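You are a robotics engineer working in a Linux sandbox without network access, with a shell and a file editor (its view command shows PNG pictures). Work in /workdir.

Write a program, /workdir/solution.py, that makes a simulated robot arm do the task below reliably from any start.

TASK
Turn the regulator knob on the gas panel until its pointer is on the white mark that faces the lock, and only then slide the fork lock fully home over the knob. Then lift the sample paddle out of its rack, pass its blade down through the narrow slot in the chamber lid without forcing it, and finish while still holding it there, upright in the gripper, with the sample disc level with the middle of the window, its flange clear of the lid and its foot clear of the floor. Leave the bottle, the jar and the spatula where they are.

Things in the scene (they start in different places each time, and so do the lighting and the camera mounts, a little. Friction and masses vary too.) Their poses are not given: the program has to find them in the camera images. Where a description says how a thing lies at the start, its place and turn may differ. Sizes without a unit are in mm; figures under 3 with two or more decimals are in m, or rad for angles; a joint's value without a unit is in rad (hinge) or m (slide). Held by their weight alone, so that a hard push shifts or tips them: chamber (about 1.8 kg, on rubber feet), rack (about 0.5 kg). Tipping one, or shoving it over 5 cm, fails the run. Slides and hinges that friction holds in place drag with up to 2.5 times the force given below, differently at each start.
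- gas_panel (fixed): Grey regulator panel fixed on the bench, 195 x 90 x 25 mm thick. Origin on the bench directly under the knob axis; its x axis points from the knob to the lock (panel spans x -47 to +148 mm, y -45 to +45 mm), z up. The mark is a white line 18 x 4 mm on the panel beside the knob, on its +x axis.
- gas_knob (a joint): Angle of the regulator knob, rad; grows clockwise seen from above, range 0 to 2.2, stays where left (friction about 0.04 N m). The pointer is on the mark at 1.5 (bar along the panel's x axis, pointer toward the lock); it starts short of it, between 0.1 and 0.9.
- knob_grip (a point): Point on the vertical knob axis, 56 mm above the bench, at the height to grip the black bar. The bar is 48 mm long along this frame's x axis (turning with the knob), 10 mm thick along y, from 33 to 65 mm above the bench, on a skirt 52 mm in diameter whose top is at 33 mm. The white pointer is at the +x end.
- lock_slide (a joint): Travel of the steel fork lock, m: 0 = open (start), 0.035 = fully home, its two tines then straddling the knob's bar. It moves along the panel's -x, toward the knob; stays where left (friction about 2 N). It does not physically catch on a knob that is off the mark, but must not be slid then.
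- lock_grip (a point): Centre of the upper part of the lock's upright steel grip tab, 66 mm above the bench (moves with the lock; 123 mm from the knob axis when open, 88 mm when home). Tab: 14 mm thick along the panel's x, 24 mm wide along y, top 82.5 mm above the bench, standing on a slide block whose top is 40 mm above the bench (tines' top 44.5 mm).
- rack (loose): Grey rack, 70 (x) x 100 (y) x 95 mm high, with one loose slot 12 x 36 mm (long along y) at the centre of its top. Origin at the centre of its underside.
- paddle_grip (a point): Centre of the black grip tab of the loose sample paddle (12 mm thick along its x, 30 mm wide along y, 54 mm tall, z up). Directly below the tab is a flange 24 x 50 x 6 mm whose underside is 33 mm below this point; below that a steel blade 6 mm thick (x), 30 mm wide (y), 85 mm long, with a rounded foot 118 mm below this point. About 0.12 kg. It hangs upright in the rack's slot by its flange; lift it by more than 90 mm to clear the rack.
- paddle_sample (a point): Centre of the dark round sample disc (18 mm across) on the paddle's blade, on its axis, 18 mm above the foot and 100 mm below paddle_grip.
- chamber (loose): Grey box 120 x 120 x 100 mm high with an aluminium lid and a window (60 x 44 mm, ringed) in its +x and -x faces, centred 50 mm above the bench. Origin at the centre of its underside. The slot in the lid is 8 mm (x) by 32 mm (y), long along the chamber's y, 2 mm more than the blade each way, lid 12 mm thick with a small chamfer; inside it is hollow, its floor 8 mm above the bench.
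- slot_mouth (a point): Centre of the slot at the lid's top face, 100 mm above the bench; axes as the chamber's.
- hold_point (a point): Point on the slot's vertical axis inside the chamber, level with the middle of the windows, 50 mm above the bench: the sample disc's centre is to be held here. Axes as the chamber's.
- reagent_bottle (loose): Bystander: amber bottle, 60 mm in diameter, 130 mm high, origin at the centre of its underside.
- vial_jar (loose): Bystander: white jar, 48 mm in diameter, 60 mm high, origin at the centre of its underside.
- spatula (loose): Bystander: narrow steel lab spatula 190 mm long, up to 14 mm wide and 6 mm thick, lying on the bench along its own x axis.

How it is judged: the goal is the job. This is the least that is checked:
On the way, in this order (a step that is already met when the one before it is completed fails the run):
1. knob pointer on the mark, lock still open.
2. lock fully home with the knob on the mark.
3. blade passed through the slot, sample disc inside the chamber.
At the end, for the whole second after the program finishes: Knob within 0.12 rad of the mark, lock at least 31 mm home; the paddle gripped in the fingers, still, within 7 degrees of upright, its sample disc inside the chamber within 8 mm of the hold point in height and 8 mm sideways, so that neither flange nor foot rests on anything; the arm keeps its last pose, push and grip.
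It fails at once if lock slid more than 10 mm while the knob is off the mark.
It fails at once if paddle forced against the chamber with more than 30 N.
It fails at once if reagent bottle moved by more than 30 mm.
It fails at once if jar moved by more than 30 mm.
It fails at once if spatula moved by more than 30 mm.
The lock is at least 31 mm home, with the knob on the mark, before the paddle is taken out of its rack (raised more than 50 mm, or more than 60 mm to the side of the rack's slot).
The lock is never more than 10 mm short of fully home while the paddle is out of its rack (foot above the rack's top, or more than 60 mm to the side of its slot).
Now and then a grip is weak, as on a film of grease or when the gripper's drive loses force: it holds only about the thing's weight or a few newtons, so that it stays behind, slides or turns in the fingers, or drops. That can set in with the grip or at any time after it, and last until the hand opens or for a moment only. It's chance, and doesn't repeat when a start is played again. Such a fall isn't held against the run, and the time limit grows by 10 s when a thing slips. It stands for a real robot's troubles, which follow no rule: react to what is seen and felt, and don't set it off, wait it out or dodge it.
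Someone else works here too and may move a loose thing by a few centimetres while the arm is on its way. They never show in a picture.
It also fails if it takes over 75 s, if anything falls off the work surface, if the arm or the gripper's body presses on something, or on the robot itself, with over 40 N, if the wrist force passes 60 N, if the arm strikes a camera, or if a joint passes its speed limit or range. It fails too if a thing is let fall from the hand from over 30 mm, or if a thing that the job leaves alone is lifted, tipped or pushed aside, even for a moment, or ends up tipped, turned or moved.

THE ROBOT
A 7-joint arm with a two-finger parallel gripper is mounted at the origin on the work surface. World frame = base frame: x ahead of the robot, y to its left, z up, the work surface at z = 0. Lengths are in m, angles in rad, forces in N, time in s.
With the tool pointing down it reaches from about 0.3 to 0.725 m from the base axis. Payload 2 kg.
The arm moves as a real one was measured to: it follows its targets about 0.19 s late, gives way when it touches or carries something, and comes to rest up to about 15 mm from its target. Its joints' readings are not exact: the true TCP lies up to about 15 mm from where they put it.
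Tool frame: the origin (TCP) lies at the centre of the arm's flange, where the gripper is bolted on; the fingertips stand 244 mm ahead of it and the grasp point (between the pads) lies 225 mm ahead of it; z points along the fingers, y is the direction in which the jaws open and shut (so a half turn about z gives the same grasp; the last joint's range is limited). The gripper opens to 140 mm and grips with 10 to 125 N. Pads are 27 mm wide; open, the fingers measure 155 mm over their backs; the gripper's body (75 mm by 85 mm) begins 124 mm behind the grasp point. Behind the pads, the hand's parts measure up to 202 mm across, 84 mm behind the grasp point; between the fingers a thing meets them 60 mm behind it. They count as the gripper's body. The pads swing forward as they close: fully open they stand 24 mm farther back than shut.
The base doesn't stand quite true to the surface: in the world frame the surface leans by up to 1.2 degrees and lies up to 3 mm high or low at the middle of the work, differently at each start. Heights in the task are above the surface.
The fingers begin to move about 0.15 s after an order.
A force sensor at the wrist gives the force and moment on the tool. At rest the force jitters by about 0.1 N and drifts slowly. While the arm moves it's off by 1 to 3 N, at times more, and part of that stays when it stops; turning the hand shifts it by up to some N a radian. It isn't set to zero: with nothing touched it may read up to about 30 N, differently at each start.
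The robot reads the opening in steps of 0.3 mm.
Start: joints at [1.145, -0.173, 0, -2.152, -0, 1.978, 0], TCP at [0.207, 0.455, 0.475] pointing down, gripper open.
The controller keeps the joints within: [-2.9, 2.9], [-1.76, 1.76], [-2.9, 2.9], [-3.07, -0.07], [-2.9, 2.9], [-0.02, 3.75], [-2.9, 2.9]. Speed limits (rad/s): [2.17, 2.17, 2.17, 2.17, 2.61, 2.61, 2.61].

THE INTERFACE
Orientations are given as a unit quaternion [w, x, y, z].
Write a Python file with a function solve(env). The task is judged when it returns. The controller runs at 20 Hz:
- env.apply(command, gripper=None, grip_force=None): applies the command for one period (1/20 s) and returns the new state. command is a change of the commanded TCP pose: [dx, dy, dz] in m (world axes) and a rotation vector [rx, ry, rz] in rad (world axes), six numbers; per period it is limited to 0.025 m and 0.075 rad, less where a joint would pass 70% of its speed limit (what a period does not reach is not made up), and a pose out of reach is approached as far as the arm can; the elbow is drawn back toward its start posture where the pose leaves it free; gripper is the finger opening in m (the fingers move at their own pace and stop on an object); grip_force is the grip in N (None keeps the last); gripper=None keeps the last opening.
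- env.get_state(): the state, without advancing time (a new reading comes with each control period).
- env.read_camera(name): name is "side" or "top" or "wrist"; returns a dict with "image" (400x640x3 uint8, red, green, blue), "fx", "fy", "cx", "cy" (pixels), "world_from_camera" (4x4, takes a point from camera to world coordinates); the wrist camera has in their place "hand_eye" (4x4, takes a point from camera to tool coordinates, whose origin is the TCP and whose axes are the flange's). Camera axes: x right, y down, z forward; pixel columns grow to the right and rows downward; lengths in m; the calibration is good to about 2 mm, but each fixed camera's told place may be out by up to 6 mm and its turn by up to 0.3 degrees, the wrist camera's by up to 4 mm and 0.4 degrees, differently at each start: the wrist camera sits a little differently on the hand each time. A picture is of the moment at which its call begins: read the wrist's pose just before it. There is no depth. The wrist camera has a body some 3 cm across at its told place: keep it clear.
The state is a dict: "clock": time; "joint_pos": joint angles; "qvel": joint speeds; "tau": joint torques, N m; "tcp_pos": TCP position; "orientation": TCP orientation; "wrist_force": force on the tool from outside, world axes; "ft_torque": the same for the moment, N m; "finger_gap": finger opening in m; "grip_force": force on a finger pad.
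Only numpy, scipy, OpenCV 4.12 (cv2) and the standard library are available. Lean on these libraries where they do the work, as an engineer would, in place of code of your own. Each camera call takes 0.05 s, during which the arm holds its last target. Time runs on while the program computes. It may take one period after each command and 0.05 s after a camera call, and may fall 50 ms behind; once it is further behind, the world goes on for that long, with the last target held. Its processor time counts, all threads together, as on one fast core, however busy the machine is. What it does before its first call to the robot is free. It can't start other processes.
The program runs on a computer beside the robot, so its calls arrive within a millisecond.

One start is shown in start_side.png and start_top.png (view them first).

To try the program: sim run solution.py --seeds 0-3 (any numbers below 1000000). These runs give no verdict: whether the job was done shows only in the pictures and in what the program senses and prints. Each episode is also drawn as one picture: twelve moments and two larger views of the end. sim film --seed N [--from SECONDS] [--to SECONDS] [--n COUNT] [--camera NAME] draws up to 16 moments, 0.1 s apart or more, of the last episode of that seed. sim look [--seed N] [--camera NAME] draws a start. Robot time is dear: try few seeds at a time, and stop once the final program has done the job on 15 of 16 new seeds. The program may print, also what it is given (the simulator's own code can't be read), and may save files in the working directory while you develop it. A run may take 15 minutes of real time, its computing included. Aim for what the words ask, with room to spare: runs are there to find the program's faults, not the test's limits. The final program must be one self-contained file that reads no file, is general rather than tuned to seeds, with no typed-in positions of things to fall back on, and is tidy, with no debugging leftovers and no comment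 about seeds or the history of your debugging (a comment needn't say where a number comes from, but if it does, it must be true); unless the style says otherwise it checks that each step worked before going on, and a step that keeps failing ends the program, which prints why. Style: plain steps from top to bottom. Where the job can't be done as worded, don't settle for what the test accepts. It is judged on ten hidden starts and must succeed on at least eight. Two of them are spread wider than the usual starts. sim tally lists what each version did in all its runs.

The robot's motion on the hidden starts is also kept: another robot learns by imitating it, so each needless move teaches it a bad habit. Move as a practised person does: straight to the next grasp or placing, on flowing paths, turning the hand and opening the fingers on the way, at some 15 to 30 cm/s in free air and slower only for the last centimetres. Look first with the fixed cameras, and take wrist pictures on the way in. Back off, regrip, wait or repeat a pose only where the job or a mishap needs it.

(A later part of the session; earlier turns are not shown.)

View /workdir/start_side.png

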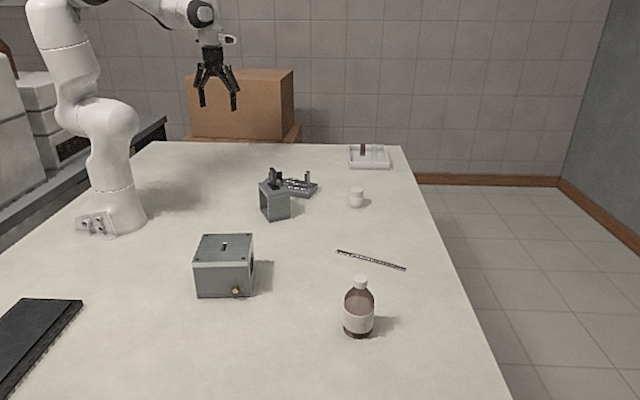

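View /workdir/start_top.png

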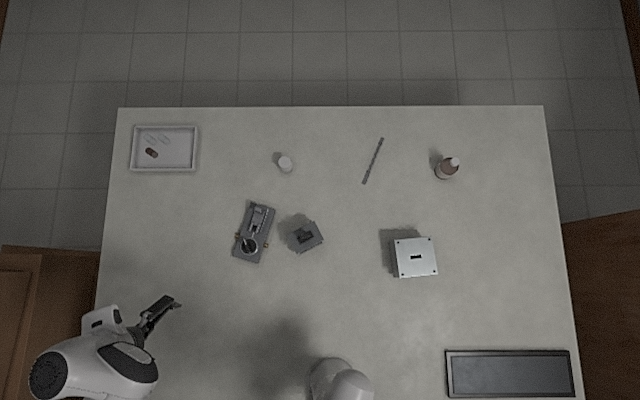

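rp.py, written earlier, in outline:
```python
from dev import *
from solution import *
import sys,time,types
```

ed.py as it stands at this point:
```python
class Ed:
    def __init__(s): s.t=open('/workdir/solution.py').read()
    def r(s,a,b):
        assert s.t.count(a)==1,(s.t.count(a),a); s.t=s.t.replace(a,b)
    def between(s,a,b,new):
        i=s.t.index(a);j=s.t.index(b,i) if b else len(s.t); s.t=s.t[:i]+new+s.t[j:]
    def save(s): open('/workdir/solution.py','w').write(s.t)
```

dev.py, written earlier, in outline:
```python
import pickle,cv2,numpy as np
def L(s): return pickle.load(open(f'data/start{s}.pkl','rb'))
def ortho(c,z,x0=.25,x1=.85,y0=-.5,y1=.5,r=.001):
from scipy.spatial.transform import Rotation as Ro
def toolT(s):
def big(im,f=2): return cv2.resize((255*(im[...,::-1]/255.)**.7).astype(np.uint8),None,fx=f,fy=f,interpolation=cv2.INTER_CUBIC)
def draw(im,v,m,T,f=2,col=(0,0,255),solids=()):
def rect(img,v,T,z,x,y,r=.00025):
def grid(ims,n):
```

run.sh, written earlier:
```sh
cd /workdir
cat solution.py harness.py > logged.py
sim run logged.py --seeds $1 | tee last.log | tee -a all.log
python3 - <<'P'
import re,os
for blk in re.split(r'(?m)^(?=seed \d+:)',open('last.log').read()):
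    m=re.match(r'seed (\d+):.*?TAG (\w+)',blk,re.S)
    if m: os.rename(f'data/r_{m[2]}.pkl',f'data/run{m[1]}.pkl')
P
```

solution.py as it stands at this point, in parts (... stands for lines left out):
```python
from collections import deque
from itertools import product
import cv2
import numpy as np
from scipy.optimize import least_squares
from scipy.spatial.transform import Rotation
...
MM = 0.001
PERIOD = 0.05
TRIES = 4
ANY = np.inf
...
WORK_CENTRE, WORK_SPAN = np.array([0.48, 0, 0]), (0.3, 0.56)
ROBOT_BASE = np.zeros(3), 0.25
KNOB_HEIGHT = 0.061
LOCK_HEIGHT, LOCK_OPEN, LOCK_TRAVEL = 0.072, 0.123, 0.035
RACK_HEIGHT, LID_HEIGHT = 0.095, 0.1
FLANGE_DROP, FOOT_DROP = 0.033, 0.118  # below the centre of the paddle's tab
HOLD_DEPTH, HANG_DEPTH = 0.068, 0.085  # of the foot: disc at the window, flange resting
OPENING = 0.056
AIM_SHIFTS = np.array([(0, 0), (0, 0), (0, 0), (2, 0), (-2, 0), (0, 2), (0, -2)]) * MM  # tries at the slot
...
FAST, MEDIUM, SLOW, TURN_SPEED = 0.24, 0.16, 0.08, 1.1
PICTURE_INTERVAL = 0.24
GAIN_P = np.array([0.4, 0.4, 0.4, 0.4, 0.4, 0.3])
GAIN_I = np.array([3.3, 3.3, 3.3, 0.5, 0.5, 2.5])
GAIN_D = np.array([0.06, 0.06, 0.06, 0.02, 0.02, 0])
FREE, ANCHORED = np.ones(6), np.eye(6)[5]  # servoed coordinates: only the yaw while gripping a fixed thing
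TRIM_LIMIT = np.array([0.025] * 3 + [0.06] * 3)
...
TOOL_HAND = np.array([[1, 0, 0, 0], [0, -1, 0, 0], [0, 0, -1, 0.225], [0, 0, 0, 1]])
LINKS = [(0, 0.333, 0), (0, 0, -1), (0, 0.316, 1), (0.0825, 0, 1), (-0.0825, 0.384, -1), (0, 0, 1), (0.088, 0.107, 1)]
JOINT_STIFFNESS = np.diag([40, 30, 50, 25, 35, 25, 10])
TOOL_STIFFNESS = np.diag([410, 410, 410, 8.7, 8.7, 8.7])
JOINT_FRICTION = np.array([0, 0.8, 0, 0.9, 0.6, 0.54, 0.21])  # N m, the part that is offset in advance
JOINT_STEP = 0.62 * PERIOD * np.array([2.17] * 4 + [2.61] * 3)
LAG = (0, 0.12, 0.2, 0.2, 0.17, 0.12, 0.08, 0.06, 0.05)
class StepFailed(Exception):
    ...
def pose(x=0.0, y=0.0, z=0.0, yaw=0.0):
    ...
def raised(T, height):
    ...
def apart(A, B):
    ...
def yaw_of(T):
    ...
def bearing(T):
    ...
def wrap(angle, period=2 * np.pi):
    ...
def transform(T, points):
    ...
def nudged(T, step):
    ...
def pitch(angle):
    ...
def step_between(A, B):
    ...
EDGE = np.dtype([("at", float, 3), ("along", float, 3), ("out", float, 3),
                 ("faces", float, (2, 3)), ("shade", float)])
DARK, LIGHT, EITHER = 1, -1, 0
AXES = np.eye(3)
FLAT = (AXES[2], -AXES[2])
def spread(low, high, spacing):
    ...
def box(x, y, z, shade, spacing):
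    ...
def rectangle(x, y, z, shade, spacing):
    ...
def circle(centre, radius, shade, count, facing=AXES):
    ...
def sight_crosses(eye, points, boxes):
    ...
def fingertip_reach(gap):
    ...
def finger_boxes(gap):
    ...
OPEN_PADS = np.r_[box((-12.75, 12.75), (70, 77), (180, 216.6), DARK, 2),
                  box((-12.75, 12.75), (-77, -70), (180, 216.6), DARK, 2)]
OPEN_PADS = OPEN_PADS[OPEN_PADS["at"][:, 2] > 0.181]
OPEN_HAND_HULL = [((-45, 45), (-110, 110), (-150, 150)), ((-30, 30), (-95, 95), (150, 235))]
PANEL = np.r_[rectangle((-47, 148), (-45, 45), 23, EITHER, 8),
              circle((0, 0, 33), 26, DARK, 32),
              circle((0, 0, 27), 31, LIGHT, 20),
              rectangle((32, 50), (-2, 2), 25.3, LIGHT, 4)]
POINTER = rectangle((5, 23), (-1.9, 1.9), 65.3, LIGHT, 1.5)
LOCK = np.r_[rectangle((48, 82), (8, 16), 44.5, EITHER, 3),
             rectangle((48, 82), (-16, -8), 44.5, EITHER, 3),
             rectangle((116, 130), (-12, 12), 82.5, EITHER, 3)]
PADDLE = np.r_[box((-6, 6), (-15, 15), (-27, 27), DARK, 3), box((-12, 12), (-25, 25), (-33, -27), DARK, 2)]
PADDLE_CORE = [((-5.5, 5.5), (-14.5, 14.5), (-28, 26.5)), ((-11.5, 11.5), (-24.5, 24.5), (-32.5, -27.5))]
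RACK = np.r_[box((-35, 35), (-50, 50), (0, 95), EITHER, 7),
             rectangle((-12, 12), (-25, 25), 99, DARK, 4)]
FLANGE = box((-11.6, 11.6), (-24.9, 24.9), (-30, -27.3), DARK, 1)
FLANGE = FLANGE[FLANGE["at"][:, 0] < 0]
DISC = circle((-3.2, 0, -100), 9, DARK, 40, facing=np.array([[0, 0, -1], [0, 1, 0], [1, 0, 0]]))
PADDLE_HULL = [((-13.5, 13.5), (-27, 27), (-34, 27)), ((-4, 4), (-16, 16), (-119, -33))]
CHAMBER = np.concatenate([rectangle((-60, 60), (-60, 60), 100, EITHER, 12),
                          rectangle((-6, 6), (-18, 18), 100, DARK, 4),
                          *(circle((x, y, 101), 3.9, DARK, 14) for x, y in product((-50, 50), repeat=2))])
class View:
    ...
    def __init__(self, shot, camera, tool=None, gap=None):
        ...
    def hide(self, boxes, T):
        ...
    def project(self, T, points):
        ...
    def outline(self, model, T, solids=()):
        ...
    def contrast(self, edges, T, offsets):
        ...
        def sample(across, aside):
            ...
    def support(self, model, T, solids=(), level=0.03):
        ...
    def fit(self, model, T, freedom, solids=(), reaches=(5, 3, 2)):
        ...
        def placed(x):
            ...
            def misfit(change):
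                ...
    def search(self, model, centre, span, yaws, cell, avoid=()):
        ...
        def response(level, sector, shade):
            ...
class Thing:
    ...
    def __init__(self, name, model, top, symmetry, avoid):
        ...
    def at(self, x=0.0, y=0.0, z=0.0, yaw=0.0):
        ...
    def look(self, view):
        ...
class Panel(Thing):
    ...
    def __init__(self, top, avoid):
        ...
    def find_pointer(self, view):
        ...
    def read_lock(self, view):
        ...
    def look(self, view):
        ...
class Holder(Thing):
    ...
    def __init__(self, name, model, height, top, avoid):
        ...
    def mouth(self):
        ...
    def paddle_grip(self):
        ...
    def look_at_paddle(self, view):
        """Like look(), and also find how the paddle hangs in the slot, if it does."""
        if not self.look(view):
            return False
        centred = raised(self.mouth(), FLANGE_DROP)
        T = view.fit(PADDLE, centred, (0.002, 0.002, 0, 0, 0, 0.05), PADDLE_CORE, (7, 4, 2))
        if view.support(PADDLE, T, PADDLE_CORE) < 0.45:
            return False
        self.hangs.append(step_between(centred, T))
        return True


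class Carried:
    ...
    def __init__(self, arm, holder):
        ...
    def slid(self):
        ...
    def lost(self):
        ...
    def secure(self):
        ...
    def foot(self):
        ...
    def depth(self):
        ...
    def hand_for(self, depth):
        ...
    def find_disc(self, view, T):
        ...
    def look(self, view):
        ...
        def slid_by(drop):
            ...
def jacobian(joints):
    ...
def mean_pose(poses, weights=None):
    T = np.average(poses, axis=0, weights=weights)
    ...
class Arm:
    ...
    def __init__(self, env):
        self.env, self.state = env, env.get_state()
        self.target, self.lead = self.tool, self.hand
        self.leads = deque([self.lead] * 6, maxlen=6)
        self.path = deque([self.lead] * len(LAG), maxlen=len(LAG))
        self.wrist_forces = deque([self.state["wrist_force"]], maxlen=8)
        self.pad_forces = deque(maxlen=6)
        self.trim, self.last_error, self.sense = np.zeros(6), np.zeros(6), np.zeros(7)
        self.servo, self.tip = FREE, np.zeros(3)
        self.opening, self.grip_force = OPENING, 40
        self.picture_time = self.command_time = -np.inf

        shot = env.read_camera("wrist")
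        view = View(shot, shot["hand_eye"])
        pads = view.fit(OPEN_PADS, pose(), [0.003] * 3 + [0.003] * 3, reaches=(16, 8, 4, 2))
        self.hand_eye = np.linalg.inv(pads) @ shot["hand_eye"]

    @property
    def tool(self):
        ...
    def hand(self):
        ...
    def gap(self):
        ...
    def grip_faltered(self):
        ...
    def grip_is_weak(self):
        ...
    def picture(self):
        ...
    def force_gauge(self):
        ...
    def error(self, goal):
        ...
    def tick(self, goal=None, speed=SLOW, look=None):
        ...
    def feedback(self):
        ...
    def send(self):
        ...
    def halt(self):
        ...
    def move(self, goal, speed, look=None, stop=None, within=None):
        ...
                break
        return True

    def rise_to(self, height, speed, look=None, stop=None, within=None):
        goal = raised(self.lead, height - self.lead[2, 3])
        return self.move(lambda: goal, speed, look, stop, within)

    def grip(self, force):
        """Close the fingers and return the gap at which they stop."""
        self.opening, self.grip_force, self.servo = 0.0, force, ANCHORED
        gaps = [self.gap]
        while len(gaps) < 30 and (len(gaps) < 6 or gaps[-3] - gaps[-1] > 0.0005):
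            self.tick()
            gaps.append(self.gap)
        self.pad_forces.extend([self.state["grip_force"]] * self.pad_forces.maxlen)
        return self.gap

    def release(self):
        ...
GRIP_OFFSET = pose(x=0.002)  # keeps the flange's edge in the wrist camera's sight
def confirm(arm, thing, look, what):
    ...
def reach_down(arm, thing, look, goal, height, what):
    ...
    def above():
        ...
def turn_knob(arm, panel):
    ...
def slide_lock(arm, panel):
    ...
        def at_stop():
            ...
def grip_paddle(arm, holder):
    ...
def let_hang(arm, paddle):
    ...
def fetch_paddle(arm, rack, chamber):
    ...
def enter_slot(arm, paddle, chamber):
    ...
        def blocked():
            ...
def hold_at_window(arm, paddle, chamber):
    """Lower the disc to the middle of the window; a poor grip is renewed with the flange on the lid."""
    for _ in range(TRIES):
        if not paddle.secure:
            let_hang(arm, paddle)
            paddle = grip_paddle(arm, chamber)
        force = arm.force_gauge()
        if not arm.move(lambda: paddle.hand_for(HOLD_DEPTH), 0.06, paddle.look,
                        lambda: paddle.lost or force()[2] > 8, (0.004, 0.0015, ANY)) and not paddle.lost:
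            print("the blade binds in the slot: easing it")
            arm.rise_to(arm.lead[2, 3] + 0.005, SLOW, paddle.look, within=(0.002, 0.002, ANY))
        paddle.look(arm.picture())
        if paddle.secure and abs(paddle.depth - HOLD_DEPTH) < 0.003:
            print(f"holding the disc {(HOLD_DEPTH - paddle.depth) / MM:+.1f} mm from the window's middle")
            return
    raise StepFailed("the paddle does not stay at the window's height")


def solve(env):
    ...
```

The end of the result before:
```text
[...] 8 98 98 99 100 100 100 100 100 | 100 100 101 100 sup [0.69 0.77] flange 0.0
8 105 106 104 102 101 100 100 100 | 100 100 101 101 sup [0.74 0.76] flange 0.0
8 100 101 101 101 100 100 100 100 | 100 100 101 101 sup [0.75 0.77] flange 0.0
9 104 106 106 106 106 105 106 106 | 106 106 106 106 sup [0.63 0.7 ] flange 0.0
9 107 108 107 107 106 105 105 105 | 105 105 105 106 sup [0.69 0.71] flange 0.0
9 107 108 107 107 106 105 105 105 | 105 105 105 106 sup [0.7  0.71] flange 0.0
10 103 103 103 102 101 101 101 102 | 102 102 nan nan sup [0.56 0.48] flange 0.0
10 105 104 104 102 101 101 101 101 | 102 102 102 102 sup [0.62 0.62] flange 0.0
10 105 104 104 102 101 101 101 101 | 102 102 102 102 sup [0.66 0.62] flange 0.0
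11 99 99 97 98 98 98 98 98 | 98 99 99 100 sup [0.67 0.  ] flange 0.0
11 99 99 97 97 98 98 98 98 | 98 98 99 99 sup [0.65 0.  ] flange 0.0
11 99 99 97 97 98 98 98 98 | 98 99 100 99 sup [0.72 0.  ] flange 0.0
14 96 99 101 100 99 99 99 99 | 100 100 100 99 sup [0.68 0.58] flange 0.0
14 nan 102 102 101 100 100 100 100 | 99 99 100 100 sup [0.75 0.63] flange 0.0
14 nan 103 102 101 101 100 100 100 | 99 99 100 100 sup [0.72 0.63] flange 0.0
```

```bash
cd /workdir; export OMP_NUM_THREADS=1 OPENBLAS_NUM_THREADS=1; python3 - <<'E'
from rp import *
for sd in (2,3,8,9,10,12,13,15,16,17,18):
    r=RUN(sd);o=[]
    for i,nm,ok,T in [e for e in r['ev'] if e[1]=='chamber' and e[2]][:4]:
        _,s,w=r['pics'][i];v=View(w,toolT(s)@r['he'],toolT(s),s['finger_gap']);v.hide(PADDLE_HULL,v.tool@TOOL_HAND@pose(x=-.002));P=v.fit(PADDLE,T@pose(z=.133),(0.002,0.002,0,0,0,0.05),PADDLE_CORE,(7,4,2));o.append(v.support(PADDLE,P,PADDLE_CORE))
    print(sd,np.round(o,2),end=' ')
E
F(){ sed -i "s|^FAULTS=.*|FAULTS=$1|" harness.py; }
G(){ bash run.sh $1 | grep -v -e drawn -e TAG -e printed | sed 's/(forces smoothed.*limit)//'; }
echo; F '[("gap<.012 and w>.5",30,.05),("gap>.026 and .135<z and vz>0",8,.032),("gap>.026 and z<.185 and z>.15 and vz<0",8,.032)]'; G 14
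F '[("gap>.026 and z>.24 and v>.04",2,.0305)]'; G 20; F '[]'
```

```text
2 [0.23 0.19 0.3  0.19] 3 [0.25 0.2  0.19 0.2 ] 8 [0.   0.   0.07 0.53] 9 [0.24 0.34 0.39 0.42] 10 [0.   0.38 0.36 0.43] 12 [0.06 0.29 0.34 0.31] 13 [0.43 0.29 0.37 0.38] 15 [0.41 0.25 0.23 0.48] 16 [0.01 0.23 0.2  0.22] 17 [0.34 0.3  0.33 0.49] 18 [0.   0.   0.   0.24] 
seed 14: ran (36.87 s, 0.47 s of it while the program computed)
  peaks : {'wrist_N': 16.33, 'joint_speed': 0.49}
    FAULT at 4.0
    knob +1.182 rad from the mark
    knob +0.016 rad from the mark
    lock 35.5 mm home, knob +0.014 rad from the mark
    FAULT at 17.0
    poor grip (0 N, slid 0 mm): regripping at the rack
    poor grip (4 N, slid 4 mm): regripping at the rack
    FAULT at 27.9
    poor grip (60 N, slid 18 mm): regripping at the chamber
    holding the disc -0.0 mm from the window's middle
    done at 32.6
    drift [-0.1  0.2  0.5 -0.1 -0.3 -1.1]
    flange was 17.5 above lid
    trk -40.6 0.0 held d68 trk-0.0 m0 [-1.9 -0.5  3.  -0.   0.   1.2]
    WEAK 17 (20.43, 7, 29.7) (20.93, 7, 29.4) (21.43, 4, 29.7)
1 run
seed 20: ran (17.41 s, 0.46 s of it while the program computed)
  peaks : {'wrist_N': 15.99, 'joint_speed': 0.42}; upsets: ['chamber was moved 26 mm at 2.0 s']
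    knob +0.024 rad from the mark
    lock 35.0 mm home, knob +0.026 rad from the mark
    FAULT at 14.3
    poor grip (0 N, slid 36 mm): regripping at the rack
    stopped: the wrist camera does not find the paddle in the rack: it has dropped
    done at 16.0
    trk -36.2 0.0 held d-18 trk-36.2 m0 [ -2.   -1.1 -36.6  -0.2 -44.7   9.8]
1 run
```

```bash
cd /workdir; python3 - <<'E'
from ed import Ed
e=Ed()
e.r("PADDLE_CORE) < 0.45","PADDLE_CORE) < 0.42")
e.r("    def grip(self",'''    def settle(self):
        """Let the hand come to rest."""
        places = []
        while len(places) < 3 or (len(places) < 20 and np.linalg.norm(places[-1] - places[-3]) > 0.0003):
            self.tick()
            places.append(self.hand[:3, 3])

    def grip(self''')
e.r("        paddle.look(arm.picture())\n","        arm.settle()\n        paddle.look(arm.picture())\n")
e.between('''
        shot = env.read_camera("wrist")''',"    @property\n    def tool",'''        self.elapsed = PERIOD
        self.hand_eye = self.locate_camera()

    def locate_camera(self):
        """The wrist camera's pose on the hand, corrected by where it sees the open pads."""
        shot = self.env.read_camera("wrist")
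        view = View(shot, shot["hand_eye"])
        pads = view.fit(OPEN_PADS, pose(), [0.003] * 6, reaches=(16, 8, 4, 2))
        if view.support(OPEN_PADS, pads) < 0.6:
            print("the pads are not clearly seen: using the wrist camera's told pose")
            return np.array(shot["hand_eye"])
        return np.linalg.inv(pads) @ shot["hand_eye"]

''')
e.t='''"""Set the gas knob, lock it, and hold the sample paddle at the chamber's window.

The top camera finds the panel, the rack and the chamber by matching edge models of them. The
wrist camera refines those poses on the way in, checks each step, and watches the paddle in the
fingers. Lengths are in m, except where mm are stated.
"""
'''+e.t
e.save()
E
python3 - <<'E'
from dev import *
from solution import *
X=[]
for s in range(24):
    w=L(s)['wrist'];v=View(w,w['hand_eye']);T=v.fit(OPEN_PADS,pose(),[.003]*6,reaches=(16,8,4,2));X.append([v.support(OPEN_PADS,T),*step_between(pose(z=.22),T@pose(z=.22))*1e3])
print(np.min(X,0),np.mean(X,0),np.max(X,0))
E
cat solution.py; awk 'length>120{print FILENAME":"FNR}' solution.py
```

```text
[ 0.8058 -2.5916 -2.6377 -2.5258 -1.3305 -0.6015 -1.3893] [ 0.9531  0.9053 -0.2521  0.1099  0.6779  0.006   1.3161] [0.9716 3.4001 3.3136 3.8244 2.4229 0.7833 4.4506]
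"""Set the gas knob, lock it, and hold the sample paddle at the chamber's window.

The top camera finds the panel, the rack and the chamber by matching edge models of them. The
wrist camera refines those poses on the way in, checks each step, and watches the paddle in the
fingers. Lengths are in m, except where mm are stated.
"""
from collections import deque
from itertools import product

import cv2
import numpy as np
from scipy.optimize import least_squares
from scipy.spatial.transform import Rotation

cv2.setNumThreads(1)
MM = 0.001
PERIOD = 0.05
TRIES = 4
ANY = np.inf

# The scene (m).
WORK_CENTRE, WORK_SPAN = np.array([0.48, 0, 0]), (0.3, 0.56)
ROBOT_BASE = np.zeros(3), 0.25
KNOB_HEIGHT = 0.061
LOCK_HEIGHT, LOCK_OPEN, LOCK_TRAVEL = 0.072, 0.123, 0.035
RACK_HEIGHT, LID_HEIGHT = 0.095, 0.1
FLANGE_DROP, FOOT_DROP = 0.033, 0.118  # below the centre of the paddle's tab
HOLD_DEPTH, HANG_DEPTH = 0.068, 0.085  # of the foot: disc at the window, flange resting
OPENING = 0.056
AIM_SHIFTS = np.array([(0, 0), (0, 0), (0, 0), (2, 0), (-2, 0), (0, 2), (0, -2)]) * MM  # tries at the slot

# Motion.
FAST, MEDIUM, SLOW, TURN_SPEED = 0.24, 0.16, 0.08, 1.1
PICTURE_INTERVAL = 0.24
GAIN_P = np.array([0.4, 0.4, 0.4, 0.4, 0.4, 0.3])
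GAIN_I = np.array([3.3, 3.3, 3.3, 0.5, 0.5, 2.5])
GAIN_D = np.array([0.06, 0.06, 0.06, 0.02, 0.02, 0])
FREE, ANCHORED = np.ones(6), np.eye(6)[5]  # servoed coordinates: only the yaw while gripping a fixed thing
TRIM_LIMIT = np.array([0.025] * 3 + [0.06] * 3)

# The robot.
TOOL_HAND = np.array([[1, 0, 0, 0], [0, -1, 0, 0], [0, 0, -1, 0.225], [0, 0, 0, 1]])
LINKS = [(0, 0.333, 0), (0, 0, -1), (0, 0.316, 1), (0.0825, 0, 1), (-0.0825, 0.384, -1), (0, 0, 1), (0.088, 0.107, 1)]
JOINT_STIFFNESS = np.diag([40, 30, 50, 25, 35, 25, 10])
TOOL_STIFFNESS = np.diag([410, 410, 410, 8.7, 8.7, 8.7])
JOINT_FRICTION = np.array([0, 0.8, 0, 0.9, 0.6, 0.54, 0.21])  # N m, the part that is offset in advance
JOINT_STEP = 0.62 * PERIOD * np.array([2.17] * 4 + [2.61] * 3)
LAG = (0, 0.12, 0.2, 0.2, 0.17, 0.12, 0.08, 0.06, 0.05)


class StepFailed(Exception):
    """A step could not be completed; the message says why."""


# ---------------------------------------------------------------- poses (4x4)

def pose(x=0.0, y=0.0, z=0.0, yaw=0.0):
    c, s = np.cos(yaw), np.sin(yaw)
    return np.array([[c, -s, 0, x], [s, c, 0, y], [0, 0, 1, z], [0, 0, 0, 1.0]])


def raised(T, height):
    return pose(z=height) @ T


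def apart(A, B):
    """The horizontal distance between two poses."""
    return np.linalg.norm(A[:2, 3] - B[:2, 3])


def yaw_of(T):
    return np.arctan2(T[1, 0], T[0, 0])


def bearing(T):
    return np.arctan2(T[1, 3], T[0, 3])


def wrap(angle, period=2 * np.pi):
    return (angle + period / 2) % period - period / 2


def transform(T, points):
    return points @ T[:3, :3].T + T[:3, 3]


def nudged(T, step):
    """T shifted by step[:3] and turned about its origin by step[3:], in its parent's axes."""
    out = T.copy()
    out[:3, :3] = cv2.Rodrigues(np.array(step[3:], float))[0] @ T[:3, :3]
    out[:3, 3] += step[:3]
    return out


def pitch(angle):
    return nudged(pose(), (0, 0, 0, 0, angle, 0))


def step_between(A, B):
    """The step that nudges A onto B."""
    turn = Rotation.from_matrix(B[:3, :3] @ A[:3, :3].T).as_rotvec()
    return np.r_[B[:3, 3] - A[:3, 3], turn]


# ---------------------------------------------------------------- edge models
# A model is an array of edge points. Each has a place, a direction along the edge, a
# direction out of the shape, the shade of the inside against the outside, and the normals
# of the faces that meet there: it is on the outline when just one of them faces the camera.
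# Shapes are given in mm.

EDGE = np.dtype([("at", float, 3), ("along", float, 3), ("out", float, 3),
                 ("faces", float, (2, 3)), ("shade", float)])
DARK, LIGHT, EITHER = 1, -1, 0
AXES = np.eye(3)
FLAT = (AXES[2], -AXES[2])


def spread(low, high, spacing):
    count = max(2, round((high - low) / spacing))
    return low + (high - low) * (np.arange(count) + 0.5) / count


def box(x, y, z, shade, spacing):
    spans, points = (x, y, z), []
    for i, j, k in ((0, 1, 2), (1, 2, 0), (2, 0, 1)):
        for side_j, side_k in np.ndindex(2, 2):
            faces = AXES[j] * (2 * side_j - 1), AXES[k] * (2 * side_k - 1)
            corner = AXES[j] * spans[j][side_j] + AXES[k] * spans[k][side_k]
            points += [((corner + AXES[i] * s) * MM, AXES[i], sum(faces), faces, shade)
                       for s in spread(*spans[i], spacing)]
    return np.array(points, EDGE)


def rectangle(x, y, z, shade, spacing):
    spans = (x, y)
    return np.array([((AXES[i] * s + AXES[1 - i] * spans[1 - i][side] + AXES[2] * z) * MM,
                      AXES[i], AXES[1 - i] * (2 * side - 1), FLAT, shade)
                     for i, side in np.ndindex(2, 2) for s in spread(*spans[i], spacing)], EDGE)


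def circle(centre, radius, shade, count, facing=AXES):
    frames = [(facing @ pose(yaw=2 * np.pi * i / count)[:3, :3]).T for i in range(count)]
    return np.array([((centre + radius * out) * MM, along, out, (normal, -normal), shade)
                     for out, along, normal in frames], EDGE)


def sight_crosses(eye, points, boxes):
    """For each point, whether the line from the eye through it meets one of the boxes (mm)."""
    boxes = np.reshape(boxes, (-1, 1, 3, 2)) * MM
    reach = (boxes - eye[:, None]) / (points - eye + 1e-12)[:, :, None]
    return (reach.min(3).max(2) < reach.max(3).min(2)).any(0)


def fingertip_reach(gap):
    """How far (mm) the fingertips stand ahead of the TCP at an opening (mm)."""
    return np.interp(gap, [0, 25, 50, 80, 110, 140], [244, 243.8, 242, 237.5, 230, 220])


def finger_boxes(gap):
    """Boxes (mm, tool frame) around the parts of the hand that hide things from the wrist camera."""
    tip, half = fingertip_reach(gap), gap / 2
    side = [((-13.3, 14), (half - 0.5, half + 8), (tip - 70, tip - 3)),
            ((-16, 16), (half - 2, half + 17), (tip - 95, tip - 58)),
            ((-19, 19), (half - 12, half + 50), (tip - 115, tip - 92)),
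            ((-21, 21), (0, half + 60), (90, tip - 112))]
    return side + [(x, (-y[1], -y[0]), z) for x, y, z in side]


OPEN_PADS = np.r_[box((-12.75, 12.75), (70, 77), (180, 216.6), DARK, 2),
                  box((-12.75, 12.75), (-77, -70), (180, 216.6), DARK, 2)]
OPEN_PADS = OPEN_PADS[OPEN_PADS["at"][:, 2] > 0.181]
OPEN_HAND_HULL = [((-45, 45), (-110, 110), (-150, 150)), ((-30, 30), (-95, 95), (150, 235))]
PANEL = np.r_[rectangle((-47, 148), (-45, 45), 23, EITHER, 8),
              circle((0, 0, 33), 26, DARK, 32),
              circle((0, 0, 27), 31, LIGHT, 20),
              rectangle((32, 50), (-2, 2), 25.3, LIGHT, 4)]
POINTER = rectangle((5, 23), (-1.9, 1.9), 65.3, LIGHT, 1.5)
LOCK = np.r_[rectangle((48, 82), (8, 16), 44.5, EITHER, 3),
             rectangle((48, 82), (-16, -8), 44.5, EITHER, 3),
             rectangle((116, 130), (-12, 12), 82.5, EITHER, 3)]
PADDLE = np.r_[box((-6, 6), (-15, 15), (-27, 27), DARK, 3), box((-12, 12), (-25, 25), (-33, -27), DARK, 2)]
PADDLE_CORE = [((-5.5, 5.5), (-14.5, 14.5), (-28, 26.5)), ((-11.5, 11.5), (-24.5, 24.5), (-32.5, -27.5))]
RACK = np.r_[box((-35, 35), (-50, 50), (0, 95), EITHER, 7),
             rectangle((-12, 12), (-25, 25), 99, DARK, 4)]
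FLANGE = box((-11.6, 11.6), (-24.9, 24.9), (-30, -27.3), DARK, 1)
FLANGE = FLANGE[FLANGE["at"][:, 0] < 0]
DISC = circle((-3.2, 0, -100), 9, DARK, 40, facing=np.array([[0, 0, -1], [0, 1, 0], [1, 0, 0]]))
PADDLE_HULL = [((-13.5, 13.5), (-27, 27), (-34, 27)), ((-4, 4), (-16, 16), (-119, -33))]
CHAMBER = np.concatenate([rectangle((-60, 60), (-60, 60), 100, EITHER, 12),
                          rectangle((-6, 6), (-18, 18), 100, DARK, 4),
                          *(circle((x, y, 101), 3.9, DARK, 14) for x, y in product((-50, 50), repeat=2))])


# ---------------------------------------------------------------- pictures

class View:
    """One picture, with the camera's pose and, for the wrist camera, the hand that blocks it."""

    def __init__(self, shot, camera, tool=None, gap=None):
        grey = cv2.cvtColor(shot["image"], cv2.COLOR_RGB2GRAY).astype(np.float32)
        self.shade = cv2.GaussianBlur(np.sqrt(grey), (0, 0), 0.7)
        self.shade *= 0.68 / np.ptp(np.percentile(self.shade[::4, ::4], (1, 50)))
        self.K = np.array([[shot["fx"], 0, shot["cx"]], [0, shot["fy"], shot["cy"]], [0, 0, 1]])
        self.P = self.K @ np.linalg.inv(camera)[:3]
        self.eye, self.tool = np.array(camera)[:3, 3], tool
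        self.clear = np.zeros(grey.shape, np.uint8)
        self.clear[4:-4, 4:-4] = 1
        if tool is not None:
            self.hide(finger_boxes(gap / MM), tool)

    def hide(self, boxes, T):
        """Ignore the parts of the picture that the boxes (mm) at T cover."""
        for spans in boxes:
            corners = self.project(T, np.array(list(product(*spans))) * MM)
            cv2.fillConvexPoly(self.clear, cv2.convexHull(np.rint(corners).astype(np.int32)), 0)

    def project(self, T, points):
        rays = transform(self.P @ T, points)
        return rays[:, :2] / np.maximum(rays[:, 2:], 1e-3)

    def outline(self, model, T, solids=()):
        """The points of a model at T that should show as edges in this picture."""
        eye = transform(np.linalg.inv(T), self.eye)
        facing = np.einsum("nfk,nk->nf", model["faces"], eye - model["at"]) > 0
        model = model[facing[:, 0] != facing[:, 1]]
        u, v = self.project(T, model["at"]).clip(0, np.array(self.clear.shape[::-1]) - 1).astype(int).T
        return model[(self.clear[v, u] > 0) & ~sight_crosses(eye, model["at"], solids)]

    def contrast(self, edges, T, offsets):
        """Pixels, outward normals, and the contrast of the expected sign at offsets along them."""
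        pixels = self.project(T, edges["at"])
        along = self.project(T, edges["at"] + MM * edges["along"]) - pixels
        along /= np.linalg.norm(along, axis=1, keepdims=True) + 1e-12
        normals = along[:, ::-1] * [1, -1]
        out = self.project(T, edges["at"] + MM * edges["out"]) - pixels
        normals *= np.sign(np.sum(normals * out, axis=1, keepdims=True))

        def sample(across, aside):
            at = (pixels + aside * along)[:, None] + (offsets + across)[:, None] * normals[:, None]
            return cv2.remap(self.shade, at.astype(np.float32), None, cv2.INTER_LINEAR,
                             borderMode=cv2.BORDER_REPLICATE)

        rise = np.mean([sample(0.8, aside) - sample(-0.8, aside) for aside in (-1, 0, 1)], axis=0)
        shade = edges["shade"][:, None]
        return pixels, normals, np.where(shade == EITHER, abs(rise), shade * rise)

    def support(self, model, T, solids=(), level=0.03):
        """How much of the model's visible outline is there in the picture, from 0 to 1."""
        edges = self.outline(model, T, solids)
        if len(edges) < 10:
            return 0.0
        contrast = self.contrast(edges, T, np.array([-0.5, 0, 0.5]))[2].max(1).clip(0)
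        return float(np.mean(contrast ** 2 / (contrast ** 2 + level ** 2)))

    def fit(self, model, T, freedom, solids=(), reaches=(5, 3, 2)):
        """T refined so that the outline lies on the picture's edges.

        freedom is how far T may be off along and about each of its own axes; reaches are the
        distances (pixels) within which edges are looked for, round by round.
        """
        freedom, x = np.array(freedom), np.zeros(6)

        def placed(x):
            return T @ nudged(np.eye(4), x * freedom)

        for reach in reaches:
            current = placed(x)
            edges = self.outline(model, current, solids)
            if len(edges) < 10:
                break
            offsets = np.arange(-reach, reach + 0.1, 0.25)
            pixels, normals, contrast = self.contrast(edges, current, offsets)
            contrast = cv2.GaussianBlur(contrast, (7, 1), 1.5)
            best = (contrast / (1 + (1.5 * offsets / reach) ** 2)).argmax(1)
            weight = np.clip(contrast.max(1) / 0.05, 0, 1) * (best > 0) * (best < len(offsets) - 1)
            found = pixels + offsets[best, None] * normals

            def misfit(change):
                across = np.sum((self.project(placed(x + change), edges["at"]) - found) * normals, 1)
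                return np.r_[weight * across / (1 + (5 * across / reach) ** 2) ** 0.25, x + change]

            x = x + least_squares(misfit, np.zeros(6), method="lm", ftol=3e-3, max_nfev=50).x
        return placed(x)

    def search(self, model, centre, span, yaws, cell, avoid=()):
        """The upright pose within span (x, y) of centre whose outline matches the picture best.

        The picture is rectified onto the plane of each level edge, so that trying all places
        at once is a sum of shifted maps of edge direction.
        """
        model = model[model["along"][:, 2] == 0]
        blur = 0.4 * cell * self.K[0, 0] / np.linalg.norm(self.eye - centre - model["at"].mean(0))
        crisp = cv2.GaussianBlur(self.shade, (0, 0), blur) - cv2.GaussianBlur(self.shade, (0, 0), 2 + 3 * blur)
        picture = np.where(self.clear, crisp, np.float32(np.nan))
        margin = int(np.linalg.norm(model["at"][:, :2], axis=1).max() / cell) + 2
        nx, ny = (2 * round(s / cell) + 1 for s in span)
        corner = centre[:2] - cell * np.array([nx // 2, ny // 2])
        levels = np.round(model["at"][:, 2], 3)
        slopes, maps = {}, {}
        for level in set(levels):
            plane = np.array([[cell, 0, corner[0] - margin * cell], [0, cell, corner[1] - margin * cell],
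                              [0, 0, centre[2] + level], [0, 0, 1]])
            flat = cv2.warpPerspective(picture, self.P @ plane, (nx + 2 * margin, ny + 2 * margin),
                                       flags=cv2.INTER_LINEAR | cv2.WARP_INVERSE_MAP, borderValue=np.nan)
            gx, gy = (np.nan_to_num(cv2.Sobel(flat, -1, i, 1 - i, scale=0.25)) for i in (1, 0))
            size = cv2.magnitude(gx, gy) + 1e-6
            slopes[level] = gx / size, gy / size, size ** 2 / (size ** 2 + 0.025 ** 2)

        def response(level, sector, shade):
            if (level, sector, shade) not in maps:
                ux, uy, strength = slopes[level]
                angle = sector * np.pi / 12
                agree = cv2.addWeighted(ux, np.cos(angle), uy, np.sin(angle), 0)
                agree = agree * agree * agree * strength
                maps[level, sector, shade] = abs(agree) if shade == EITHER else (shade * agree).clip(-0.2)
            return maps[level, sector, shade]

        barred = np.zeros((ny, nx), np.float32)
        for place, radius in avoid:
            cv2.circle(barred, np.rint((place[:2] - corner) / cell).astype(int), round(radius / cell), -1e3, -1)
        best_score, best = -np.inf, None
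< truncated lines 323-549 >
...s = deque([self.lead] * 6, maxlen=6)
        self.path = deque([self.lead] * len(LAG), maxlen=len(LAG))
        self.wrist_forces = deque([self.state["wrist_force"]], maxlen=8)
        self.pad_forces = deque(maxlen=6)
        self.trim, self.last_error, self.sense = np.zeros(6), np.zeros(6), np.zeros(7)
        self.servo, self.tip = FREE, np.zeros(3)
        self.opening, self.grip_force = OPENING, 40
        self.picture_time = self.command_time = -np.inf
        self.elapsed = PERIOD
        self.hand_eye = self.locate_camera()

    def locate_camera(self):
        """The wrist camera's pose on the hand, corrected by where it sees the open pads."""
        shot = self.env.read_camera("wrist")
        view = View(shot, shot["hand_eye"])
        pads = view.fit(OPEN_PADS, pose(), [0.003] * 6, reaches=(16, 8, 4, 2))
        if view.support(OPEN_PADS, pads) < 0.6:
            print("the pads are not clearly seen: using the wrist camera's told pose")
            return np.array(shot["hand_eye"])
        return np.linalg.inv(pads) @ shot["hand_eye"]

    @property
    def tool(self):
        T = pose(*self.state["tcp_pos"])
        T[:3, :3] = Rotation.from_quat(self.state["orientation"], scalar_first=True).as_matrix()
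        return T

    @property
    def hand(self):
        return self.tool @ TOOL_HAND

    @property
    def gap(self):
        return self.state["finger_gap"]

    @property
    def grip_faltered(self):
        return any(force < 0.65 * self.grip_force for force in self.pad_forces)

    @property
    def grip_is_weak(self):
        return all(force < 0.65 * self.grip_force for force in self.pad_forces)

    def picture(self):
        self.state = self.env.get_state()
        self.picture_time = self.state["clock"]
        return View(self.env.read_camera("wrist"), self.tool @ self.hand_eye, self.tool, self.gap)

    def force_gauge(self):
        """A function that gives the change of the wrist force from now on."""
        zero = np.mean(self.wrist_forces, axis=0)
        return lambda: self.state["wrist_force"] - zero

    def error(self, goal):
        """Shift of the working tip and turn of the hand that are still needed to be at goal."""
        tip = pose(*self.tip)
        return step_between(self.hand @ tip, goal @ tip)

    def tick(self, goal=None, speed=SLOW, look=None):
        """One control period toward goal(); says whether the lead point is there."""
        if look and self.state["clock"] - self.picture_time > PICTURE_INTERVAL:
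            look(self.picture())
        self.state = self.env.get_state()
        late = self.state["clock"] - self.command_time > 1.5 * PERIOD
        self.command_time, self.elapsed = self.state["clock"], (1 + late) * PERIOD
        if late:
            self.path.appendleft(self.path[0])
        for _ in range(1 + late):
            step = step_between(self.lead, goal() if goal else self.lead)
            swing = bearing(nudged(self.lead, step)) - bearing(self.lead)
            turn = max(np.linalg.norm(step[3:]), abs(step[5] - swing))
            periods = max(np.linalg.norm(step[:3]) / speed, turn / TURN_SPEED) / PERIOD
            self.lead = nudged(self.lead, step / max(periods, 1))
            self.leads.append(self.lead)
        self.send()
        return periods <= 1

    def feedback(self):
        """PID correction toward where the hand should be by now, faded out at speed."""
        expected = mean_pose(self.path, LAG)
        behind = step_between(expected, self.path[0]) / ([0.02] * 3 + [0.08] * 3)
        gain = self.servo / (1 + behind ** 2)
        error = self.error(expected)
        rate, self.last_error = (error - self.last_error) / self.elapsed, error
        self.trim += PERIOD * gain * GAIN_I * error / (1 + behind[:2] @ behind[:2])
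        self.trim = self.trim.clip(-TRIM_LIMIT, TRIM_LIMIT)
        return self.trim + gain * (GAIN_P * error + GAIN_D * rate)

    def send(self):
        """Command the next point of the path."""
        offset = self.feedback()
        self.path.appendleft(mean_pose(self.leads))
        aim = self.path[0] @ TOOL_HAND
        J = jacobian(self.state["joint_pos"])
        to_joints = np.linalg.pinv(J)
        elbow = PERIOD * (np.eye(7) - to_joints @ J) @ self.state["qvel"]
        advance = to_joints @ step_between(self.path[1] @ TOOL_HAND, aim) + elbow
        self.sense = np.clip(self.sense + advance / 0.004, -1, 1)
        offset += J @ np.linalg.solve(JOINT_STIFFNESS + J.T @ TOOL_STIFFNESS @ J, JOINT_FRICTION * self.sense)

        command = step_between(self.target, nudged(aim, offset))
        command /= max(1, np.linalg.norm(command[:3]) / 0.024, np.linalg.norm(command[3:]) / 0.074,
                       np.max(abs(to_joints @ command) / JOINT_STEP))
        self.target = nudged(self.target, command)
        self.state = self.env.apply(command, self.opening, self.grip_force)
        self.wrist_forces.append(self.state["wrist_force"])
        self.pad_forces.append(self.state["grip_force"])

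    def halt(self):
        """Give up the rest of the path, and stop pressing down or pushing on a fixed thing."""
        self.lead = self.path[0].copy()
        yielding = slice(0 if self.servo is ANCHORED else 2, 3)
        self.lead[yielding, 3] = self.hand[yielding, 3]
        for trail in (self.leads, self.path):
            trail.extend([self.lead] * len(trail))
        self.last_error = self.error(self.lead)

    def move(self, goal, speed, look=None, stop=None, within=None):
        """Head for goal(); False if stop() cut the move short.

        Without `within` this returns while the hand is still under way, so that the next move
        flows on from it; with it, once the hand has come that close (sideways, in height,
        in yaw) or has had time to.
        """
        waited = close = 0
        while waited < 45:
            waited += self.tick(goal, speed, look)
            if stop and stop():
                self.halt()
                return False
            error = self.error(goal())
            near = within and np.all(np.abs([np.hypot(*error[:2]), error[2], error[5]]) < within)
            close = close + 1 if near else 0
            if waited and (within is None or close >= 2):
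                break
        return True

    def rise_to(self, height, speed, look=None, stop=None, within=None):
        goal = raised(self.lead, height - self.lead[2, 3])
        return self.move(lambda: goal, speed, look, stop, within)

    def settle(self):
        """Let the hand come to rest."""
        places = []
        while len(places) < 3 or (len(places) < 20 and np.linalg.norm(places[-1] - places[-3]) > 0.0003):
            self.tick()
            places.append(self.hand[:3, 3])

    def grip(self, force):
        """Close the fingers and return the gap at which they stop."""
        self.opening, self.grip_force, self.servo = 0.0, force, ANCHORED
        gaps = [self.gap]
        while len(gaps) < 30 and (len(gaps) < 6 or gaps[-3] - gaps[-1] > 0.0005):
            self.tick()
            gaps.append(self.gap)
        self.pad_forces.extend([self.state["grip_force"]] * self.pad_forces.maxlen)
        return self.gap

    def release(self):
        self.opening = OPENING
        for _ in range(30):
            self.tick()
            if self.gap > OPENING - 0.008:
                break
        self.servo, self.tip = FREE, np.zeros(3)


# ---------------------------------------------------------------- the steps

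GRIP_OFFSET = pose(x=0.002)  # keeps the flange's edge in the wrist camera's sight


def confirm(arm, thing, look, what):
    """Return a wrist picture in which look() succeeds, searching ever more widely for the thing."""
    for _ in range(8):
        view = arm.picture()
        if look(view):
            return view
        thing.leeway += 1
        arm.tick()
    raise StepFailed(f"the wrist camera does not find {what}")


def reach_down(arm, thing, look, goal, height, what):
    """Bring the open fingers over goal() and down to it, correcting the aim on the way."""
    def above():
        return raised(goal(), height)

    for _ in range(TRIES):
        if apart(arm.lead, goal()) > 0.006:
            arm.move(above, FAST, look)
        if not thing.seen:
            confirm(arm, thing, look, what)
            continue
        force, planned = arm.force_gauge(), goal()
        if arm.move(goal, SLOW, look, lambda: force()[2] > 10 or apart(planned, goal()) > 0.01,
                    within=(0.003, 0.003, 0.03)):
            return
        print(f"bumped, or {what} moved: approaching again")
        arm.rise_to(above()[2, 3], MEDIUM, look)
    raise StepFailed(f"the fingers do not get down to {what}")


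def turn_knob(arm, panel):
    for _ in range(TRIES):
        reach_down(arm, panel, panel.look, lambda: panel.at(z=KNOB_HEIGHT, yaw=panel.knob), 0.05, "the knob")
        if 0.005 < arm.grip(40) < 0.018:
            arm.move(lambda: panel.at(z=KNOB_HEIGHT), SLOW, within=(ANY, ANY, 0.025))
        arm.release()
        confirm(arm, panel, panel.look, "the knob's pointer")
        print(f"knob {panel.knob:+.3f} rad from the mark")
        if abs(panel.knob) < 0.06:
            return
    raise StepFailed("the knob's pointer does not come onto the mark")


def slide_lock(arm, panel):
    travel = 0.0
    arm.move(lambda: panel.at(x=0.04, z=LOCK_HEIGHT), MEDIUM)
    for _ in range(TRIES):
        arm.move(lambda: panel.at(x=LOCK_OPEN - travel, z=LOCK_HEIGHT), MEDIUM, panel.look,
                 within=(0.003, 0.004, 0.04))
        arm.grip(40)
        force, homeward, start = arm.force_gauge(), -panel.T[:3, 0], arm.hand[:3, 3]

        def at_stop():
            return travel + (arm.hand[:3, 3] - start) @ homeward > LOCK_TRAVEL + MM or -force() @ homeward > 14

        # The arm gives way, so it has to aim well beyond the stop.
        arm.move(lambda: panel.at(x=LOCK_OPEN - LOCK_TRAVEL - 0.06, z=LOCK_HEIGHT), 0.07, stop=at_stop)
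        arm.halt()
        arm.release()
        travel = panel.read_lock(confirm(arm, panel, panel.look, "the lock"))
        print(f"lock {travel / MM:.1f} mm home, knob {panel.knob:+.3f} rad from the mark")
        if abs(panel.knob) > 0.1:
            raise StepFailed("the knob has left the mark")
        if travel > LOCK_TRAVEL - 0.002:
            return
    raise StepFailed("the lock does not slide home")


def grip_paddle(arm, holder):
    """Grip the paddle where it hangs."""
    for _ in range(TRIES):
        reach_down(arm, holder, holder.look_at_paddle, lambda: holder.paddle_grip() @ GRIP_OFFSET, 0.08, "the paddle")
        if 0.026 < arm.grip(60) < 0.033:
            arm.servo = FREE
            return Carried(arm, holder)
        arm.release()
        confirm(arm, holder, holder.look_at_paddle, "the paddle")
    raise StepFailed("the fingers do not close on the paddle's tab")


def let_hang(arm, paddle):
    """After a slip, rest the paddle on its flange and let go, ready for a fresh grip."""
    holder, force = paddle.holder, arm.force_gauge()
    print(f"poor grip ({arm.state['grip_force']:.0f} N, slid {paddle.slid / MM:.0f} mm): regripping at the {holder.name}")
    if not paddle.lost:
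        arm.move(lambda: paddle.hand_for(HANG_DEPTH), SLOW, paddle.look, lambda: paddle.lost or force()[2] > 6,
                 within=(ANY, 0.002, ANY))
    if not paddle.lost and paddle.depth < HANG_DEPTH - 0.02:
        raise StepFailed(f"the paddle jams in the {holder.name}, so it cannot be let go")
    arm.release()
    holder.hangs.clear()
    confirm(arm, holder, holder.look_at_paddle, f"the paddle in the {holder.name}: it has dropped")


def fetch_paddle(arm, rack, chamber):
    """Lift the paddle out of its rack and carry it over the chamber."""
    arm.rise_to(0.16, FAST)
    for _ in range(TRIES):
        paddle = grip_paddle(arm, rack)
        if arm.rise_to(arm.lead[2, 3] + HANG_DEPTH + 0.05, MEDIUM, paddle.look,
                       lambda: paddle.lost or (not paddle.secure and paddle.depth > 0.035)):
            paddle.holder = chamber
            if arm.move(lambda: paddle.hand_for(-0.04), FAST, paddle.look, lambda: paddle.lost):
                return paddle
            paddle.holder = rack
        let_hang(arm, paddle)
    raise StepFailed("the paddle keeps slipping out of the fingers")


def enter_slot(arm, paddle, chamber):
    """Feed the foot into the slot. A paddle lost here may hang in it, so the next step looks."""
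    for shift in AIM_SHIFTS:
        if not (chamber.seen or paddle.lost):
            confirm(arm, chamber, paddle.look, "the chamber")
        force = arm.force_gauge()

        def blocked():
            return paddle.lost or force()[2] > 5

        if arm.move(lambda: paddle.hand_for(-0.006) @ pose(*shift), 0.05, paddle.look, blocked, (0.0016, ANY, 0.025)):
            planned = chamber.mouth()
            arm.move(lambda: paddle.hand_for(0.025) @ pose(*shift), 0.035, paddle.look,
                     lambda: blocked() or apart(planned, chamber.mouth()) > 0.005, (ANY, 0.014, ANY))
        if paddle.lost or paddle.depth > 0.008:
            return
        print("the foot met the lid, or the chamber moved: aiming again")
        arm.rise_to(paddle.hand_for(-0.02)[2, 3], SLOW, paddle.look, within=(ANY, 0.008, ANY))
    raise StepFailed("the blade does not go into the slot")


def hold_at_window(arm, paddle, chamber):
    """Lower the disc to the middle of the window; a poor grip is renewed with the flange on the lid."""
    for _ in range(TRIES):
        if not paddle.secure:
            let_hang(arm, paddle)
            paddle = grip_paddle(arm, chamber)
        force = arm.force_gauge()
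        if not arm.move(lambda: paddle.hand_for(HOLD_DEPTH), 0.06, paddle.look,
                        lambda: paddle.lost or force()[2] > 8, (0.004, 0.0015, ANY)) and not paddle.lost:
            print("the blade binds in the slot: easing it")
            arm.rise_to(arm.lead[2, 3] + 0.005, SLOW, paddle.look, within=(0.002, 0.002, ANY))
        arm.settle()
        paddle.look(arm.picture())
        if paddle.secure and abs(paddle.depth - HOLD_DEPTH) < 0.003:
            print(f"holding the disc {(HOLD_DEPTH - paddle.depth) / MM:+.1f} mm from the window's middle")
            return
    raise StepFailed("the paddle does not stay at the window's height")


def solve(env):
    shot = env.read_camera("top")
    top = View(shot, shot["world_from_camera"])
    arm = Arm(env)
    top.hide(OPEN_HAND_HULL, arm.tool)
    try:
        panel = Panel(top, [ROBOT_BASE])
        chamber = Holder("chamber", CHAMBER, LID_HEIGHT, top, [ROBOT_BASE, panel.footprint])
        rack = Holder("rack", RACK, RACK_HEIGHT, top, [ROBOT_BASE, panel.footprint, chamber.footprint])
        turn_knob(arm, panel)
        slide_lock(arm, panel)
        paddle = fetch_paddle(arm, rack, chamber)
        enter_slot(arm, paddle, chamber)
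        hold_at_window(arm, paddle, chamber)
    except StepFailed as why:
        print(f"stopped: {why}")
solution.py:804
```

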